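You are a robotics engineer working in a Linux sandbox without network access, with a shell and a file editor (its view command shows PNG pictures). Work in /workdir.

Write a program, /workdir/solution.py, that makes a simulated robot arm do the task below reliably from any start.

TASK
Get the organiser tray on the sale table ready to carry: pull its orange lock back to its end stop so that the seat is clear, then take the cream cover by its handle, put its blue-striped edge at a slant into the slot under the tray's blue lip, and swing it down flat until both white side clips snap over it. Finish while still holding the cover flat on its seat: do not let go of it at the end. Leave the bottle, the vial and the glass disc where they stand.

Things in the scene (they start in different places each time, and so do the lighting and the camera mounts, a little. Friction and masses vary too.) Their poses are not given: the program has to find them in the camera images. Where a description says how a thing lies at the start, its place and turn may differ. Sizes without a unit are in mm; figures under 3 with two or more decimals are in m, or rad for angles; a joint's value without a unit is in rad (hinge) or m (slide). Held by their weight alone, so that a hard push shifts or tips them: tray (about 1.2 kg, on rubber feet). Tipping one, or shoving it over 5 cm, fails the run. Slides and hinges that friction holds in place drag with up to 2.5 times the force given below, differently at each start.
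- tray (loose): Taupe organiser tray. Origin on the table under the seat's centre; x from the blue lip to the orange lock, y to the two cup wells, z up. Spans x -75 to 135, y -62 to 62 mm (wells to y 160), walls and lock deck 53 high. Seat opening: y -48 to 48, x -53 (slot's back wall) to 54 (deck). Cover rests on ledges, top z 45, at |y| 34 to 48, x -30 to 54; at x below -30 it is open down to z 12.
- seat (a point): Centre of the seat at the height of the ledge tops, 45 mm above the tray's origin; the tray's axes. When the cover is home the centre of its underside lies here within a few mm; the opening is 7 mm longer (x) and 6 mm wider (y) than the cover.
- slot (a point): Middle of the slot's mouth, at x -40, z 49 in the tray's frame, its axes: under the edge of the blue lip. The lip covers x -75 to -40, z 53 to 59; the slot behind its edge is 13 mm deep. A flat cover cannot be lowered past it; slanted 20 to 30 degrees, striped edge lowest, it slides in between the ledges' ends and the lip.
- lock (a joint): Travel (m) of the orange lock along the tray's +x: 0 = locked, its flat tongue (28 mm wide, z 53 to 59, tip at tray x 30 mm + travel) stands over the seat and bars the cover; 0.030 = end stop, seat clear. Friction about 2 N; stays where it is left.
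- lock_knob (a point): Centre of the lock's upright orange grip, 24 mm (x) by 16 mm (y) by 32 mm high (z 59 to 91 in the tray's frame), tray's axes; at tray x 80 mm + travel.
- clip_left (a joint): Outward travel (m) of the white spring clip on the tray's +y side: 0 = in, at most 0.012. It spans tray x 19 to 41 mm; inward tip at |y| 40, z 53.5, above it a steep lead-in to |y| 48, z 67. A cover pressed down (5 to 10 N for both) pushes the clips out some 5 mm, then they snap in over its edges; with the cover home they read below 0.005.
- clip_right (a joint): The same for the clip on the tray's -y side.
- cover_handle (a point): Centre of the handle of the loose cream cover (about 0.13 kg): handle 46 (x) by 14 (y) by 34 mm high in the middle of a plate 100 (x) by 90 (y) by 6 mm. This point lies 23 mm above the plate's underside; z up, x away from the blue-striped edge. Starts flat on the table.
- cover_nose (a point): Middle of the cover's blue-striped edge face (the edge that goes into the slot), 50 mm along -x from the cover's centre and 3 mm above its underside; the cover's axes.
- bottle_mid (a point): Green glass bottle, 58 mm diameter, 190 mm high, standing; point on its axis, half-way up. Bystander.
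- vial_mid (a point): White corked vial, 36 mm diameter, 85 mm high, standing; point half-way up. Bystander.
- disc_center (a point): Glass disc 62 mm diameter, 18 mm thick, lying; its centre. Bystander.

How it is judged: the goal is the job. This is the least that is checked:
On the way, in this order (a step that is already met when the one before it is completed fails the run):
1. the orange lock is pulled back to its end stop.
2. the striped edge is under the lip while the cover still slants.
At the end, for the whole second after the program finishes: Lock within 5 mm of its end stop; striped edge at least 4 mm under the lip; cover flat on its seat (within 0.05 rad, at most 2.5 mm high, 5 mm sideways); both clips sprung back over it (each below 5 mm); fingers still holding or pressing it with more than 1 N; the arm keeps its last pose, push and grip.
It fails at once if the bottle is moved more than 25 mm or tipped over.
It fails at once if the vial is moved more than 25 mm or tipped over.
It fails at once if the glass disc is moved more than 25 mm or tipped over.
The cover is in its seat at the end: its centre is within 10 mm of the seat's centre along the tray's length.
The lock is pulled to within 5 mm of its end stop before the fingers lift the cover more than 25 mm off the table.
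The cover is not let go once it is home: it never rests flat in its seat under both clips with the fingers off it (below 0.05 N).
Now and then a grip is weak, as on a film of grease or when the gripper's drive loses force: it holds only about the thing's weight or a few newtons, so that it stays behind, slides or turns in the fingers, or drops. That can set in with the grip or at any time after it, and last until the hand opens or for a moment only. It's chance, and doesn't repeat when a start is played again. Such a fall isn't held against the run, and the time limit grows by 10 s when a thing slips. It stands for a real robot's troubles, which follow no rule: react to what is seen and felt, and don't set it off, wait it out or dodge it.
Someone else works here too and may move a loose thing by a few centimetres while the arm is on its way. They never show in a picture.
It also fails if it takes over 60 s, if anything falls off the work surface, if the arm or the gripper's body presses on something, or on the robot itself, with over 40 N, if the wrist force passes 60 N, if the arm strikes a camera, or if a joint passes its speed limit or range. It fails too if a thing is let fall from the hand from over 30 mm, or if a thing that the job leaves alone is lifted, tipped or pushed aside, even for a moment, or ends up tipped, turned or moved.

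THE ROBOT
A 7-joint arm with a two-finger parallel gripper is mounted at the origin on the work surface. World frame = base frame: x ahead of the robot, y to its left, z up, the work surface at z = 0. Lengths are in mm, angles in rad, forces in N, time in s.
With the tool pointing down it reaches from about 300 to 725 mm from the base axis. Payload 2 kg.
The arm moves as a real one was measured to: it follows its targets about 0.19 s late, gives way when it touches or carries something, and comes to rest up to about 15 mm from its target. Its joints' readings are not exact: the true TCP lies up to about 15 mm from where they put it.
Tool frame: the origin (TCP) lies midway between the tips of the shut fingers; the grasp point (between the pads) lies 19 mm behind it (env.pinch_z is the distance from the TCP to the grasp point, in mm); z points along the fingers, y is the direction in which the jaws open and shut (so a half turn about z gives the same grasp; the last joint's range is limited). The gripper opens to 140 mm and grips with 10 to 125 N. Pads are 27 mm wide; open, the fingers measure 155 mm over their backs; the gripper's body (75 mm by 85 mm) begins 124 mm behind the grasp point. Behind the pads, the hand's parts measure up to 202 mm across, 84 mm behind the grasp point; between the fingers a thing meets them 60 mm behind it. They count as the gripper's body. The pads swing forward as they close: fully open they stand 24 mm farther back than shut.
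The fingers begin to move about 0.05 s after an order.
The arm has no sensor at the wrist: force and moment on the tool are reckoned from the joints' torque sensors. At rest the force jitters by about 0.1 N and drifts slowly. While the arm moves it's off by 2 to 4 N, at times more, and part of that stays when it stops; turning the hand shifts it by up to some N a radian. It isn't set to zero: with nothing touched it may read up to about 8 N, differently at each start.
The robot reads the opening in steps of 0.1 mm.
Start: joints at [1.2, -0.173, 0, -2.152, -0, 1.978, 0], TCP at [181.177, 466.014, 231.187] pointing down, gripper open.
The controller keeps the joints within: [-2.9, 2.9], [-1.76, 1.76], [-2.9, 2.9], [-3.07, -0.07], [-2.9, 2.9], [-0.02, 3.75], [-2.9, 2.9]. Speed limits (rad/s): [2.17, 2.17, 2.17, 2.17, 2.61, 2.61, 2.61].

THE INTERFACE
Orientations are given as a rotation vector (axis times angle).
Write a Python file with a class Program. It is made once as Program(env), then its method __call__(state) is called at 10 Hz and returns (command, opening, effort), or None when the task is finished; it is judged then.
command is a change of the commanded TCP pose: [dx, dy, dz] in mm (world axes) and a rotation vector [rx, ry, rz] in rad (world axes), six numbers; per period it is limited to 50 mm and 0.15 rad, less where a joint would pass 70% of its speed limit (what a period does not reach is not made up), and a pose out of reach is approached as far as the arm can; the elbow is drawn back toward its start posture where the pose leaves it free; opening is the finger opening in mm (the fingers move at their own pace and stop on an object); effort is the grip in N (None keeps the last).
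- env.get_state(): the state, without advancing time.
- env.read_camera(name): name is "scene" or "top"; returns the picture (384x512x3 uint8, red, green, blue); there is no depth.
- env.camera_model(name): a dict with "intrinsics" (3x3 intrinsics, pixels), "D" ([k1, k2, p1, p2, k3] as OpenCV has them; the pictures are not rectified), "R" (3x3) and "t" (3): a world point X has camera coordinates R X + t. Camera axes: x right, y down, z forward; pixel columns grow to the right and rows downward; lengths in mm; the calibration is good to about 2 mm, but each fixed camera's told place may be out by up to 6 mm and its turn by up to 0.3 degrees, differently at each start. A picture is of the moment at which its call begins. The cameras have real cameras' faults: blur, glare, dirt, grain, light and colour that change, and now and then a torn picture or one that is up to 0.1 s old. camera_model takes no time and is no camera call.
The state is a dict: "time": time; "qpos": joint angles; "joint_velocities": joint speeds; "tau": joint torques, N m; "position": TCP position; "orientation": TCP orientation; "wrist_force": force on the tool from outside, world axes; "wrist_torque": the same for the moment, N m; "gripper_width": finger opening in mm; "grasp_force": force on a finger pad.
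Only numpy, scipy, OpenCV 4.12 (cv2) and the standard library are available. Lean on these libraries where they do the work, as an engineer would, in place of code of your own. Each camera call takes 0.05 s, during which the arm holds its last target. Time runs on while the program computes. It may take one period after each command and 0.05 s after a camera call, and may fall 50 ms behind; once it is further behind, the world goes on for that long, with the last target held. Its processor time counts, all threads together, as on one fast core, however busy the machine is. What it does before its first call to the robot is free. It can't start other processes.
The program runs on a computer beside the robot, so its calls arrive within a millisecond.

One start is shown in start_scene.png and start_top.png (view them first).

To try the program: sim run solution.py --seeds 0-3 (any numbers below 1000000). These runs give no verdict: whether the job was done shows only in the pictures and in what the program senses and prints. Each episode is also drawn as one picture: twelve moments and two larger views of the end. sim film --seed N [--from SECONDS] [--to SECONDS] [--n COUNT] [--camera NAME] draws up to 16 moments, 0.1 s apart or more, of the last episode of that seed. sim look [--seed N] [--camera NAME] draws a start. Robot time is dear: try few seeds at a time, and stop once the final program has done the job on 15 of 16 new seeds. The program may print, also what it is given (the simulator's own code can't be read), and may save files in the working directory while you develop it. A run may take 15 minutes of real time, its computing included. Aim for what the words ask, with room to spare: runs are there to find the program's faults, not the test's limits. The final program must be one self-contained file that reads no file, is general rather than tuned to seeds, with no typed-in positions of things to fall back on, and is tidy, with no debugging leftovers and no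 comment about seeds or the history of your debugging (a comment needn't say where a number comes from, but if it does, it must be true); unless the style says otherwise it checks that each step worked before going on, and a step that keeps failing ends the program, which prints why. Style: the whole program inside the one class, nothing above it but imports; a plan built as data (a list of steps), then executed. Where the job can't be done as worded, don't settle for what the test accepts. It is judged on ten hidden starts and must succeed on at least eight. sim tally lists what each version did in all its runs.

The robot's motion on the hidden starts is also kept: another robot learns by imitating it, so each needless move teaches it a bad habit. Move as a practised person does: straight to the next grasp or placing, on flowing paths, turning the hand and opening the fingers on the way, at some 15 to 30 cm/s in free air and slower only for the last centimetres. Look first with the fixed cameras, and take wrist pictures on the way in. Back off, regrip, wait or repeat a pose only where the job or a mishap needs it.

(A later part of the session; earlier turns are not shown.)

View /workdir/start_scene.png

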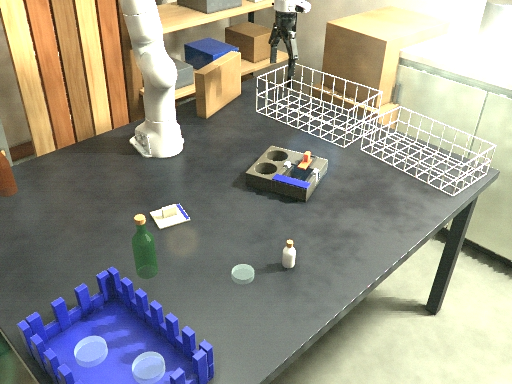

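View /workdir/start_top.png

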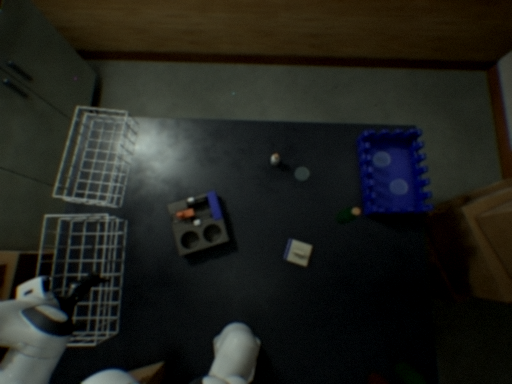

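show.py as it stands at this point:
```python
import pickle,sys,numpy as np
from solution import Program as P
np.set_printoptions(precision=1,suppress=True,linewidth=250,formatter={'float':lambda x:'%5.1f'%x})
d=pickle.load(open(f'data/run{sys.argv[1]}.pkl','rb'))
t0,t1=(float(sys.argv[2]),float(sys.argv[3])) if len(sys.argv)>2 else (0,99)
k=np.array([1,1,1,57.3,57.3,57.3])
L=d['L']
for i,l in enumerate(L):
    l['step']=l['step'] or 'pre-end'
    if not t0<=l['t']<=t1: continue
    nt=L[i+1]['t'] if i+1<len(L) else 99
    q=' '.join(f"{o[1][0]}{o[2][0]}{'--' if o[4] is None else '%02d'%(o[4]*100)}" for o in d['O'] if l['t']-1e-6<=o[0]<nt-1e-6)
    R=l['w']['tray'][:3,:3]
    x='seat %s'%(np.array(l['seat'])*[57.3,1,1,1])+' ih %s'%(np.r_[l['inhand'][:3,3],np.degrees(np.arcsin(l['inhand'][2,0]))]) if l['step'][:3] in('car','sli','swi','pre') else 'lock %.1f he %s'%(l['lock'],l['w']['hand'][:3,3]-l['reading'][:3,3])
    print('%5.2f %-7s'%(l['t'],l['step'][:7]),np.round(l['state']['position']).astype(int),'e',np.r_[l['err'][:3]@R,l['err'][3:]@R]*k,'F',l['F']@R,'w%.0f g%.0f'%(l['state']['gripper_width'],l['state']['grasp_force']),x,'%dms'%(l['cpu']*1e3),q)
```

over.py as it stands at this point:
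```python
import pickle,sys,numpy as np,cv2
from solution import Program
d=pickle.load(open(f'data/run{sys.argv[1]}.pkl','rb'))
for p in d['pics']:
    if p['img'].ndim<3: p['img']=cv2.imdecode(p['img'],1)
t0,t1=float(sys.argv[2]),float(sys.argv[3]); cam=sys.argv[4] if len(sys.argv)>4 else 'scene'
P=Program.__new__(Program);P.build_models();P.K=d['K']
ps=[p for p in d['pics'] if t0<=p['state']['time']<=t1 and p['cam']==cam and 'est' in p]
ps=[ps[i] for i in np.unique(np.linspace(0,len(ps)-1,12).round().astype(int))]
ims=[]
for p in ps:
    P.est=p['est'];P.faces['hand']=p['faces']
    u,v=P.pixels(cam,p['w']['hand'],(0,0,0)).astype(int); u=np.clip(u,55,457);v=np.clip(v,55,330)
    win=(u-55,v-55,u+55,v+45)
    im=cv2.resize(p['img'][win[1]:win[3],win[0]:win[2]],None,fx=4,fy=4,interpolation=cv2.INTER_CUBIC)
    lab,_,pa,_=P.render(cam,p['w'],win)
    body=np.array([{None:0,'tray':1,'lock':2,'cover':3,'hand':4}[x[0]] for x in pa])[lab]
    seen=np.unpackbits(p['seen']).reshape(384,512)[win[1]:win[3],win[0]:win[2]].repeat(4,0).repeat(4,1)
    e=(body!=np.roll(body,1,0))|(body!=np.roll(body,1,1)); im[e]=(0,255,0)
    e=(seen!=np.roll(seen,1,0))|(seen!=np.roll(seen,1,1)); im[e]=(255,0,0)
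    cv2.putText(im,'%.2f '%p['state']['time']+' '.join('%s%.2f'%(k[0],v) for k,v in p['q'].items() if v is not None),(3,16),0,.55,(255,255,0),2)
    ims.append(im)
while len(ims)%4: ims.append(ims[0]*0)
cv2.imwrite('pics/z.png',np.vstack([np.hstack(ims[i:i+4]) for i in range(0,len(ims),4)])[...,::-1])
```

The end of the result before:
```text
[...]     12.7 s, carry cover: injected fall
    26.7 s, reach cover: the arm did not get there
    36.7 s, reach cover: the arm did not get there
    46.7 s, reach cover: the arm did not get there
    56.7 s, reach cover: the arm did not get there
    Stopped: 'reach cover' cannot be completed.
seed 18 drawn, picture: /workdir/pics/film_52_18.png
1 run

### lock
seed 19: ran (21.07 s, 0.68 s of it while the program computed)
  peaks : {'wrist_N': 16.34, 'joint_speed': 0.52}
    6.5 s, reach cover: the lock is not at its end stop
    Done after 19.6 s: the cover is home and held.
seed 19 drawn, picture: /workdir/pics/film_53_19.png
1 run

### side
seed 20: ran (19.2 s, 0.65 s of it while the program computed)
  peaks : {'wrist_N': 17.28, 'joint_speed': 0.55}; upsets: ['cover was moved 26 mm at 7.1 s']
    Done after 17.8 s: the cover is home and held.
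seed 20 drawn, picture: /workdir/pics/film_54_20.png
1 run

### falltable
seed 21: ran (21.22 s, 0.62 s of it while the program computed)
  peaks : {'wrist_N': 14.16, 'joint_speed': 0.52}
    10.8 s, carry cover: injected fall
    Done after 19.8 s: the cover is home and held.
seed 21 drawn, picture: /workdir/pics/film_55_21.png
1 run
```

```bash
cd /workdir; python3 summ.py 19 20 21;  python3 show.py 18 12.4 19.5 | cut -c1-220; python3 show.py 16 12.6 23 | cut -c1-220 | awk 'NR<14||NR%2'; python3 over.py 16 13 23; cp pics/z.png pics/z2.png; python3 over.py 18 12.5 22; sim film --seed 18 --from 12 --to 22 --n 12
```

View /workdir/pics/z2.png

View /workdir/pics/z.png

```text
== 19 griploc@3.9 pullloc@4.4 reachco@5.5 reachlo@6.5 griploc@8.6 pullloc@9.0 reachco@10.2 gripcov@13.5 carryco@13.9 slidein@16.8 swingdo@17.7 END@19.5
  knob [ 2.8 -2.  -1.7] -> [ 4.5 -0.2 -3.2] he [-2.8 -0.6 -2.6] lock 1.8 end 17.0 later 23.2 tray moved 1.3 maxF 10.9
  knob [-0.2 -0.1 -0.8] -> [-0.2 -0.2 -1. ] he [-3.5 -0.1 -3.8] lock 23.5 end 30.0 later 30.9 tray moved 1.2 maxF 14.8
  inhand [-1.4  0.  13.3] he [-5.1  4.3 -3.8]
   slide in seat [27.1 -5.1  4.5 -3.3] F [-0.   0.6  1.6] ih [-1.4  0.  13.4] -0.2 lock 30.7
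   swing down seat [27.  21.   1.3  0.2] F [2.2 1.1 0.4] ih [-1.5  0.  13.4] -0.2 lock 30.9
   None seat [ 0.1 21.7  0.9 -2.7] F [-1.8  2.2 14.5] ih [-1.5  0.  13.6] -0.2 lock 30.5
   slide maxF [0.9 0.6 1.6] tray moved 5.3 q7 1.8 1.8 minq {'tray': 0.73, 'lock': 0.74, 'cover': 0.81, 'hand': 0.66}
== 20 griploc@3.5 pullloc@4.0 reachco@5.2 gripcov@9.3 carryco@9.8 slidein@15.2 swingdo@16.1 END@17.7
  knob [ 0.3 -2.  -1. ] -> [ 1.8 -0.2 -2. ] he [-3.6 -1.  -2.2] lock 2.7 end 30.0 later 29.0 tray moved 1.8 maxF 18.5
  inhand [-1.7 -0.   9.5] he [-3.8  3.6 -3.3]
   slide in seat [27.1 -4.5  5.9  5.3] F [ 0.2 -0.4  2.4] ih [-3.1 -0.1  9.1] -0.5 lock 29.4
   swing down seat [26.9 22.   1.   3.7] F [ 2.5 -3.9  2.8] ih [-3.1 -0.1  9.5] -0.5 lock 29.8
   None seat [-0.  24.2 -0.4  3.4] F [-0.8  0.  15.5] ih [-3.2 -0.2  9.9] -0.6 lock 29.5
   slide maxF [1.8 2.2 3. ] tray moved 0.3 q7 4.2 2.3 minq {'tray': 0.79, 'lock': 0.78, 'cover': 0.81, 'hand': 0.51}
== 21 griploc@4.3 pullloc@4.7 reachco@5.9 gripcov@9.8 carryco@10.3 lookfor@10.8 reachco@11.2 gripcov@13.0 carryco@13.5 slidein@17.0 swingdo@17.9 END@19.7
  knob [ 4.1 -2.9 -1.2] -> [ 5.9 -0.2 -3.2] he [-1.6  1.7 -2.5] lock 5.1 end 30.0 later 30.5 tray moved 0.2 maxF 12.2
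  inhand [ 0.1 -0.  11.4] he [-1.7  4.5 -2.5]
  inhand [-2.  -0.  10.6] he [-1.4  5.3 -2.6]
   slide in seat [27.4 -4.1  4.7 -0.1] F [-0.   0.8  1. ] ih [-0.3 -0.1  9.3] -0.6 lock 30.1
   swing down seat [26.9 21.5  0.9  0.6] F [-0.1  1.   0.4] ih [-0.6 -0.1  9.5] -0.7 lock 30.3
   None seat [ 0.3 22.1  0.3  0.1] F [-1.2  4.2 14.3] ih [-0.9 -0.1  9.8] -0.9 lock 30.3
   slide maxF [0.7 0.9 1.4] tray moved 0.6 q7 2.2 1.8 minq {'tray': 0.74, 'lock': 0.77, 'cover': 0.74, 'hand': 0.52}
12.41 carry c [518 112 112] e [  3.6  -6.2  -4.4  -0.2   0.2   1.1] F [  0.0   0.0   0.0] w11 g79 seat [ 27.1  -9.4  30.4   6.6] ih [ -0.5   0.0  10.2  -0.5] 80ms st82 sl87 sc86 sh79
12.56 carry c [519 114 101] e [  2.9  -5.7  -1.8  -0.5  -0.1   1.5] F [  0.2  -0.0  -0.3] w11 g79 seat [ 26.8  -5.7  20.2   7.5] ih [ -0.2   0.0  10.0  -0.5] 79ms st80 sl88 sc84 sh84
12.71 look fo [520 114  93] e [  2.7  -5.6   2.2  -0.7  -0.3   1.3] F [  0.3   0.1  -1.5] w11 g79 lock 28.9 he [ -3.5   0.3  -3.6] 42ms tt94 tl-- tc--
12.86 look fo [522 115  91] e [  1.9  -3.7   3.2  -0.5  -0.3   0.8] F [ -0.2   0.1   0.0] w21 g0 lock 28.9 he [ -3.5   0.3  -3.6] 2ms 
12.96 look fo [526 115  94] e [  0.6  -0.7   0.8  -0.1  -0.1   0.6] F [ -0.4  -0.4   0.9] w46 g0 lock 28.9 he [ -3.5   0.4  -3.7] 2ms 
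13.06 look fo [529 115  96] e [ -0.4   2.3  -1.8   0.3   0.0   0.5] F [ -0.4  -0.7   1.4] w54 g0 lock 28.9 he [ -3.5   0.4  -3.7] 2ms 
13.16 look fo [530 115  98] e [ -0.8   3.6  -2.9   0.5   0.1   0.4] F [  0.0   0.0   0.0] w54 g0 lock 28.9 he [ -3.5   0.4  -3.7] 40ms 
13.31 look fo [530 115  98] e [ -0.8   3.6  -2.5   0.5   0.1   0.4] F [  0.0   0.0   0.0] w54 g0 lock 28.9 he [ -3.5   0.4  -3.7] 4ms 
13.41 look fo [531 115  98] e [ -0.9   4.7   1.2   0.6   0.1   0.4] F [  0.0   0.0   0.0] w54 g0 lock 29.0 he [ -3.5   0.4  -3.8] 75ms st68 sl65 sc76 sh89
13.56 look fo [533 117 104] e [ -1.7   9.3   8.3   1.0   0.4   0.2] F [  0.0   0.0   0.0] w54 g0 lock 29.0 he [ -3.4   0.3  -3.8] 4ms 
13.66 look fo [530 122 112] e [ -1.3  12.9  10.7   0.7   0.6  -0.0] F [  0.0   0.0   0.0] w54 g0 lock 29.0 he [ -3.3   0.3  -3.8] 68ms st66 sl60 sc75 sh80
13.81 look fo [519 143 134] e [ -6.5  16.4   5.1   0.3   1.0  -0.4] F [  0.0   0.0   0.0] w54 g0 lock 29.0 he [ -3.0   0.2  -3.8] 5ms 
13.91 look fo [504 162 150] e [ -9.9  15.1  -0.1  -0.1   1.2  -0.6] F [  0.0   0.0   0.0] w54 g0 lock 29.0 he [ -2.8   0.1  -3.7] 40ms tt93 tl-- tc--
14.06 look fo [471 197 174] e [-15.5   6.8  -7.5  -0.3   1.1  -0.9] F [  0.0   0.0   0.0] w54 g0 lock 29.0 he [ -2.5  -0.1  -3.5] 4ms 
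14.16 look fo [447 215 185] e [-14.3  -0.3  -9.0  -0.4   0.9  -0.8] F [  0.0   0.0   0.0] w54 g0 lock 29.0 he [ -2.3  -0.3  -3.4] 64ms st62 sl57 sc72 sh33
14.31 look fo [412 239 198] e [ -8.0  -7.2  -7.0  -0.1   0.4  -0.6] F [  0.0   0.0   0.0] w54 g0 lock 29.0 he [ -2.0  -0.5  -3.2] 3ms 
14.41 look fo [392 250 203] e [ -1.3  -8.0  -3.6  -0.1   0.2  -0.3] F [  0.0   0.0   0.0] w54 g0 lock 29.0 he [ -1.8  -0.6  -3.1] 57ms st65 sl59 sc65 sh33
14.56 look fo [365 271 212] e [  5.3  -5.8   1.6   0.2   0.0   0.1] F [  0.0   0.0   0.0] w54 g0 lock 29.0 he [ -1.6  -0.7  -3.0] 3ms 
14.66 look fo [348 285 217] e [  8.8  -4.0   4.7   0.2  -0.1   0.3] F [  0.0   0.0   0.0] w54 g0 lock 28.9 he [ -1.5  -0.7  -2.9] 44ms tt83 tl76 tc83
14.81 look fo [322 314 230] e [  7.4  -2.4   4.6   0.3   0.0   0.2] F [  0.0   0.0   0.0] w54 g0 lock 28.9 he [ -1.3  -0.7  -2.8] 3ms 
14.91 look fo [306 332 239] e [  7.1  -1.6   2.8   0.3   0.1   0.2] F [  0.0   0.0   0.0] w54 g0 lock 28.9 he [ -1.1  -0.7  -2.8] 62ms st66 sl60 sc62 sh25
15.06 look fo [278 362 255] e [  5.4  -2.0  -1.7   0.7   0.3   0.1] F [  0.0   0.0   0.0] w54 g0 lock 28.9 he [ -0.9  -0.6  -2.7] 68ms st67 sl61 sc62 sh15
15.21 look fo [252 388 267] e [  4.6  -3.6  -3.9   0.8   0.3   0.1] F [  0.0   0.0   0.0] w54 g0 lock 28.9 he [ -0.8  -0.4  -2.6] 40ms tt84 tl74 tc91
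15.36 look fo [228 413 273] e [  4.3  -2.7  -2.4   0.7   0.2   0.1] F [  0.0   0.0   0.0] w54 g0 lock 28.9 he [ -0.8  -0.3  -2.6] 65ms st69 sl59 sc66 sh32
15.51 look fo [209 434 273] e [  2.3  -2.5   0.4   0.3   0.1  -0.0] F [  0.0   0.0   0.0] w54 g0 lock 28.8 he [ -0.8  -0.2  -2.5] 68ms st59 sl51 sc71 sh39
15.66 look fo [194 452 269] e [ -0.7  -3.7   3.4  -0.4  -0.2  -0.1] F [  0.0   0.0   0.0] w54 g0 lock 28.9 he [ -0.9  -0.2  -2.4] 51ms tt84 tl73 tc91
15.81 look fo [190 462 262] e [ -2.7   1.1   3.4  -0.1  -0.5  -0.2] F [  0.0   0.0   0.0] w54 g0 lock 28.9 he [ -1.0  -0.1  -2.2] 77ms st75 sl66 sc60 sh43
15.96 look fo [190 462 256] e [ -0.2   6.6   0.2   0.3  -1.1  -0.2] F [  0.0   0.0   0.0] w54 g0 lock 28.9 he [ -1.0  -0.1  -2.1] 72ms st71 sl62 sc65 sh29
16.11 look fo [187 462 253] e [  1.6   6.0  -5.1   0.0  -1.4  -0.2] F [  0.0   0.0   0.0] w54 g0 lock 28.9 he [ -1.0  -0.1  -2.1] 43ms tt83 tl73 tc90
16.26 look fo [183 462 248] e [  3.1   1.6  -6.7  -0.6  -1.6  -0.1] F [  0.0   0.0   0.0] w54 g0 lock 28.9 he [ -1.0  -0.2  -2.0] 71ms st64 sl57 sc65 sh37
16.41 look fo [180 464 240] e [  1.9  -1.0  -4.2  -0.8  -1.2   0.0] F [  0.0   0.0   0.0] w54 g0 lock 28.8 he [ -1.0  -0.2  -2.0] 65ms st69 sl62 sc62 sh32
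16.56 reach c [180 465 233] e [  0.3  -0.5   1.5  -0.6  -0.6   0.2] F [  0.0   0.0   0.0] w54 g0 lock 28.9 he [ -1.1  -0.5  -2.0] 401ms tt84 tl72 tc80 tc75 sc46 tc79 sc44
17.08 reach c [182 464 231] e [  0.3   0.3   1.4  -0.1  -0.3   0.3] F [  0.0   0.0   0.0] w54 g0 lock 28.9 he [ -1.1  -0.5  -2.0] 85ms st62 sl58 sc49 sc-- sh25
17.23 reach c [189 459 231] e [ -1.2  -3.9   1.3   0.1  -0.3   0.7] F [  0.0   0.0   0.0] w54 g0 lock 28.9 he [ -1.1  -0.5  -2.1] 3ms 
17.33 reach c [199 451 231] e [ -2.7  -7.1   0.5   0.2  -0.3   0.7] F [  0.0   0.0   0.0] w54 g0 lock 28.9 he [ -1.1  -0.5  -2.1] 82ms st66 sl59 sc60 sh34
17.48 reach c [225 430 231] e [ -1.9  -4.3  -0.8   0.1  -0.3   0.6] F [  0.0   0.0   0.0] w54 g0 lock 28.9 he [ -1.1  -0.5  -2.2] 3ms 
17.58 reach c [245 415 229] e [ -2.7  -3.2  -1.8  -0.2  -0.0   0.6] F [  0.0   0.0   0.0] w54 g0 lock 29.0 he [ -1.1  -0.5  -2.2] 47ms tt85 tl78 tc82
17.73 reach c [278 388 224] e [ -1.4  -1.2  -2.8  -0.8   0.6   0.9] F [  0.0   0.0   0.0] w54 g0 lock 29.0 he [ -1.2  -0.5  -2.4] 4ms 
17.83 reach c [299 370 219] e [  0.1  -0.2  -3.7  -0.6   0.8   0.9] F [  0.0   0.0   0.0] w54 g0 lock 29.0 he [ -1.3  -0.4  -2.4] 75ms st68 sl59 sc59 sh30
17.98 reach c [329 343 209] e [  2.7  -0.4  -3.6  -0.1   0.7   0.8] F [  0.0   0.0   0.0] w54 g0 lock 29.0 he [ -1.4  -0.3  -2.5] 4ms 
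18.08 reach c [348 328 202] e [  1.8  -2.0  -3.0   0.2   0.5   0.4] F [  0.0   0.0   0.0] w54 g0 lock 28.9 he [ -1.5  -0.2  -2.5] 94ms st68 sl59 sc52 sc-- sh43
18.23 reach c [377 304 189] e [  1.4  -3.6  -1.6   0.2   0.3   0.2] F [  0.0   0.0   0.0] w54 g0 lock 28.9 he [ -1.7   0.0  -2.6] 3ms 
18.33 reach c [396 288 180] e [  1.8  -4.4   0.1   0.3   0.2   0.1] F [  0.0   0.0   0.0] w54 g0 lock 29.0 he [ -1.8   0.2  -2.6] 51ms tt83 tl76 tc76
18.48 reach c [426 262 165] e [  3.5  -4.8   1.8   0.1   0.1   0.1] F [  0.0   0.0   0.0] w54 g0 lock 29.0 he [ -1.8   0.6  -2.5] 91ms st55 sl53 sc46 sc63 sh45
18.63 reach c [454 240 152] e [  2.6  -2.9   2.0  -0.1   0.2   0.0] F [  0.0   0.0   0.0] w54 g0 lock 29.1 he [ -2.2   0.6  -2.7] 59ms st69 sl58 sc64 sh49
18.78 reach c [482 214 137] e [  1.3  -1.9  -0.0  -0.1   0.1   0.0] F [  0.0   0.0   0.0] w54 g0 lock 29.1 he [ -2.3   0.9  -2.7] 50ms tt78 tl75 tc71
18.93 reach c [505 188 119] e [  0.4  -0.2  -0.9  -0.2   0.3  -0.9] F [  0.0   0.0   0.0] w54 g0 lock 29.2 he [ -2.5   1.0  -2.7] 61ms st61 sl54 sc67 sh81
19.08 reach c [518 168  96] e [ -0.1   0.8  -0.2  -0.4   0.3  -1.5] F [  0.0   0.0   0.0] w54 g0 lock 29.3 he [ -2.7   0.9  -3.1] 81ms st57 sl54 sc70 sh69
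19.23 reach c [526 153  73] e [ -1.6   1.3   0.5  -0.5   0.2  -1.4] F [  0.0   0.0   0.0] w54 g0 lock 29.3 he [ -2.9   1.1  -3.1] 29ms tt76 tl-- tc--
19.38 reach c [530 145  55] e [ -5.7   1.9  -2.0  -0.5   0.4  -0.8] F [  0.0   0.0   0.0] w54 g23 lock 29.3 he [ -3.5   2.2  -1.5] 79ms st69 sl75 sc92 sh68
12.68 carry c [545   9 102] e [ -0.1  -4.7  -4.8  -0.4   0.0   1.3] F [ -0.3  -0.2  -0.9] w11 g79 seat [ 26.9  -9.6  20.2   6.3] ih [ -1.2  -0.0   9.3  -0.4] 64ms st79 sl92 sc89 sh84
12.83 carry c [545  10  95] e [ -0.5  -4.7  -0.5  -0.6  -0.1   1.3] F [ -0.6  -0.9  -1.1] w11 g79 seat [ 26.8  -6.7  13.6   6.5] ih [ -1.2  -0.0   9.3  -0.4] 32ms tt87 tl77 tc--
12.98 carry c [545  11  91] e [ -1.2  -4.9   2.6  -0.6  -0.2   1.0] F [ -0.2  -0.8   0.2] w19 g0 seat [ 27.1  -3.7   5.8   6.1] ih [  1.1  -0.0  13.5  -0.8] 76ms st69 sl81 sc83 sh81
13.13 set cov [548  11  93] e [ -1.8  -2.4   1.1  -0.2  -0.1   0.7] F [  0.0   0.0   0.0] w20 g0 lock 30.5 he [ -2.1   4.1  -3.9] 225ms st57 sl63 sc38 sc77 sh79
13.42 set cov [553  11  97] e [ -2.1   3.3   1.8   0.5   0.2   0.5] F [  0.0   0.0   0.0] w11 g43 lock 30.5 he [ -2.1   4.2  -4.0] 38ms tt88 tl77 tc--
13.57 set cov [554  10 102] e [ -4.1   2.7   9.0   0.4   0.4   0.3] F [  0.0   0.0   0.0] w9 g80 lock 30.5 he [ -2.0   4.2  -4.0] 3ms 
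13.67 set cov [553   5 108] e [ -6.7   0.4  13.5   0.2   0.6  -0.2] F [  0.0   0.0   0.0] w9 g74 lock 30.6 he [ -1.9   4.3  -3.9] 101ms st68 sl91 sc69 sh74
13.82 look fo [557 -12 123] e [ -8.8   0.4   6.4   0.5   0.8  -0.3] F [ -0.3  -1.6   0.5] w0 g0 lock 30.6 he [ -1.7   4.3  -3.9] 2ms 
13.92 look fo [565 -36 134] e [ -5.2   5.9  -1.9   1.5   0.4  -0.2] F [ -1.3  -2.7   2.2] w10 g0 lock 30.6 he [ -1.4   4.4  -3.9] 2ms 
14.02 look fo [571 -56 145] e [ -0.9   8.8 -10.6   2.1   0.4   0.2] F [ -3.0  -3.9   2.8] w35 g0 lock 30.6 he [ -1.1   4.5  -3.9] 2ms 
14.12 look fo [571 -66 149] e [  2.5   8.1 -14.2   2.0   0.4   0.4] F [ -2.7  -3.4   2.6] w54 g0 lock 30.6 he [ -1.0   4.5  -3.9] 1ms 
14.22 look fo [568 -67 147] e [  4.5   5.3 -12.2   1.4   0.2   0.3] F [  0.0   0.0   0.0] w54 g0 lock 30.6 he [ -1.0   4.5  -3.9] 37ms sc--
14.37 look fo [564 -66 139] e [  3.2   1.9  -4.3   0.5   0.1   0.0] F [  0.0   0.0   0.0] w54 g0 lock 30.6 he [ -1.1   4.5  -3.9] 2ms 
14.62 look fo [563 -57 134] e [  1.7   5.5   5.0  -0.3   0.2  -0.2] F [  0.0   0.0   0.0] w54 g0 lock 30.7 he [ -1.2   4.6  -3.7] 2ms 
14.87 look fo [547 -26 145] e [  1.4  11.7   5.8  -1.3   0.9  -0.5] F [  0.0   0.0   0.0] w54 g0 lock 30.7 he [ -1.5   4.4  -3.7] 2ms 
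15.12 look fo [506  34 172] e [ -7.6   5.3  -5.1  -1.7   0.8  -0.8] F [  0.0   0.0   0.0] w54 g0 lock 30.7 he [ -2.1   3.6  -3.6] 2ms 
15.42 look fo [449  96 193] e [ -8.2  -9.3  -7.9  -0.5  -0.2  -0.6] F [  0.0   0.0   0.0] w54 g0 lock 30.6 he [ -2.6   2.6  -3.5] 2ms 
15.67 look fo [412 141 201] e [  4.0  -3.9   2.6   0.1  -0.4   0.1] F [  0.0   0.0   0.0] w54 g0 lock 30.6 he [ -3.0   1.9  -3.5] 2ms 
15.92 look fo [381 196 216] e [  2.2   2.8   4.1   1.2  -0.5   0.1] F [  0.0   0.0   0.0] w54 g0 lock 30.6 he [ -3.3   1.3  -3.6] 3ms 
16.25 look fo [330 257 236] e [  3.2  -3.4   2.3   1.3  -0.6  -0.1] F [  0.0   0.0   0.0] w54 g0 lock 30.4 he [ -3.5   0.7  -3.6] 73ms tt54 tl63 tc53 tc66
16.50 look fo [299 299 251] e [ 15.6   5.3   2.5   0.9  -0.2   0.5] F [  0.0   0.0   0.0] w54 g0 lock 30.4 he [ -3.8   0.4  -3.5] 143ms st49 st49 sl53 sc77 sh22
16.88 look fo [243 382 271] e [  2.8  -2.5  -1.9   0.4   0.9   0.3] F [  0.0   0.0   0.0] w54 g0 lock 30.2 he [ -4.4  -0.0  -3.5] 68ms tt56 tl63 tc44 tc48
17.27 look fo [198 448 273] e [ -4.7  -5.9   0.4  -0.4   0.0  -0.1] F [  0.0   0.0   0.0] w54 g0 lock 30.3 he [ -5.2  -0.4  -3.3] 71ms st50 sl54 sc75 sh39
17.57 look fo [187 462 261] e [ -0.6  -2.2  -0.8  -1.3  -1.0   0.1] F [  0.0   0.0   0.0] w54 g0 lock 30.1 he [ -5.5  -0.5  -3.0] 155ms st49 st49 sl53 sc77 sh43
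17.97 look fo [185 465 249] e [  0.1  -1.7  -5.6  -1.4  -1.0   0.0] F [  0.0   0.0   0.0] w54 g0 lock 29.9 he [ -5.6  -0.6  -3.0] 65ms tt57 tl65 tc48 tc49
18.27 reach c [185 468 233] e [ -2.2  -2.1   3.0  -0.6  -0.3  -0.1] F [  0.0   0.0   0.0] w54 g0 lock 30.1 he [ -5.6  -0.8  -3.1] 519ms st50 sl53 sc75 sh27 tc62 sc52 tc59 sc51
18.99 reach c [192 460 231] e [ -4.5  -3.3   2.4   0.0  -0.3   0.5] F [  0.0   0.0   0.0] w54 g0 lock 30.2 he [ -5.5  -0.7  -3.1] 4ms 
19.32 reach c [237 412 233] e [ -1.0   7.0  -0.3   0.8  -0.6   0.8] F [  0.0   0.0   0.0] w54 g0 lock 30.3 he [ -5.1  -0.3  -3.3] 173ms st48 st48 sl54 sc47 sh09
19.73 reach c [280 350 226] e [ -5.5  -5.1  -2.5  -0.3   0.0   0.1] F [  0.0   0.0   0.0] w54 g0 lock 30.4 he [ -4.6   0.2  -3.3] 4ms 
20.09 reach c [341 271 206] e [  5.1   2.0   2.7  -1.2   1.0   0.5] F [  0.0   0.0   0.0] w54 g0 lock 30.5 he [ -4.1   0.8  -3.3] 172ms st49 st48 sl54 sc46 sh38
20.49 reach c [387 215 194] e [ -4.1  -7.2  -3.9   0.5   0.5  -0.2] F [  0.0   0.0   0.0] w54 g0 lock 30.3 he [ -3.7   1.2  -3.3] 3ms 
20.85 reach c [448 132 167] e [ 12.4   0.9   2.0   0.6   0.4   0.4] F [  0.0   0.0   0.0] w54 g0 lock 30.3 he [ -3.2   2.0  -3.4] 174ms st47 st47 sl49 sc48 sh65
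21.25 reach c [496  85 145] e [ -4.3  -5.9  -2.5   0.3   0.4  -0.1] F [  0.0   0.0   0.0] w54 g0 lock 30.2 he [ -3.1   2.6  -3.5] 154ms st47 st47 sl53 sc41 sh67
21.73 reach c [556  16  97] e [  6.6   5.8   3.2  -0.2  -0.4   0.1] F [  0.0   0.0   0.0] w54 g0 lock 30.2 he [ -2.9   3.4  -3.7] 26ms tt79 tl-- tc--
22.13 reach c [565  13  78] e [  0.3   2.7  -7.4  -0.1  -0.6  -0.4] F [  0.0   0.0   0.0] w54 g5 lock 30.0 he [ -3.2   4.0  -2.9] 160ms st42 st42 sl66 sc50 sh47
22.53 reach c [565  13  78] e [ -1.2   0.7  -8.3  -0.1  -0.2  -0.3] F [ -0.7  -0.2  -1.3] w54 g5 lock 30.0 he [ -3.3   4.1  -2.6] 152ms st44 st43 sl62 sc51 sh49
picture: /workdir/pics/part_0_18.png
```

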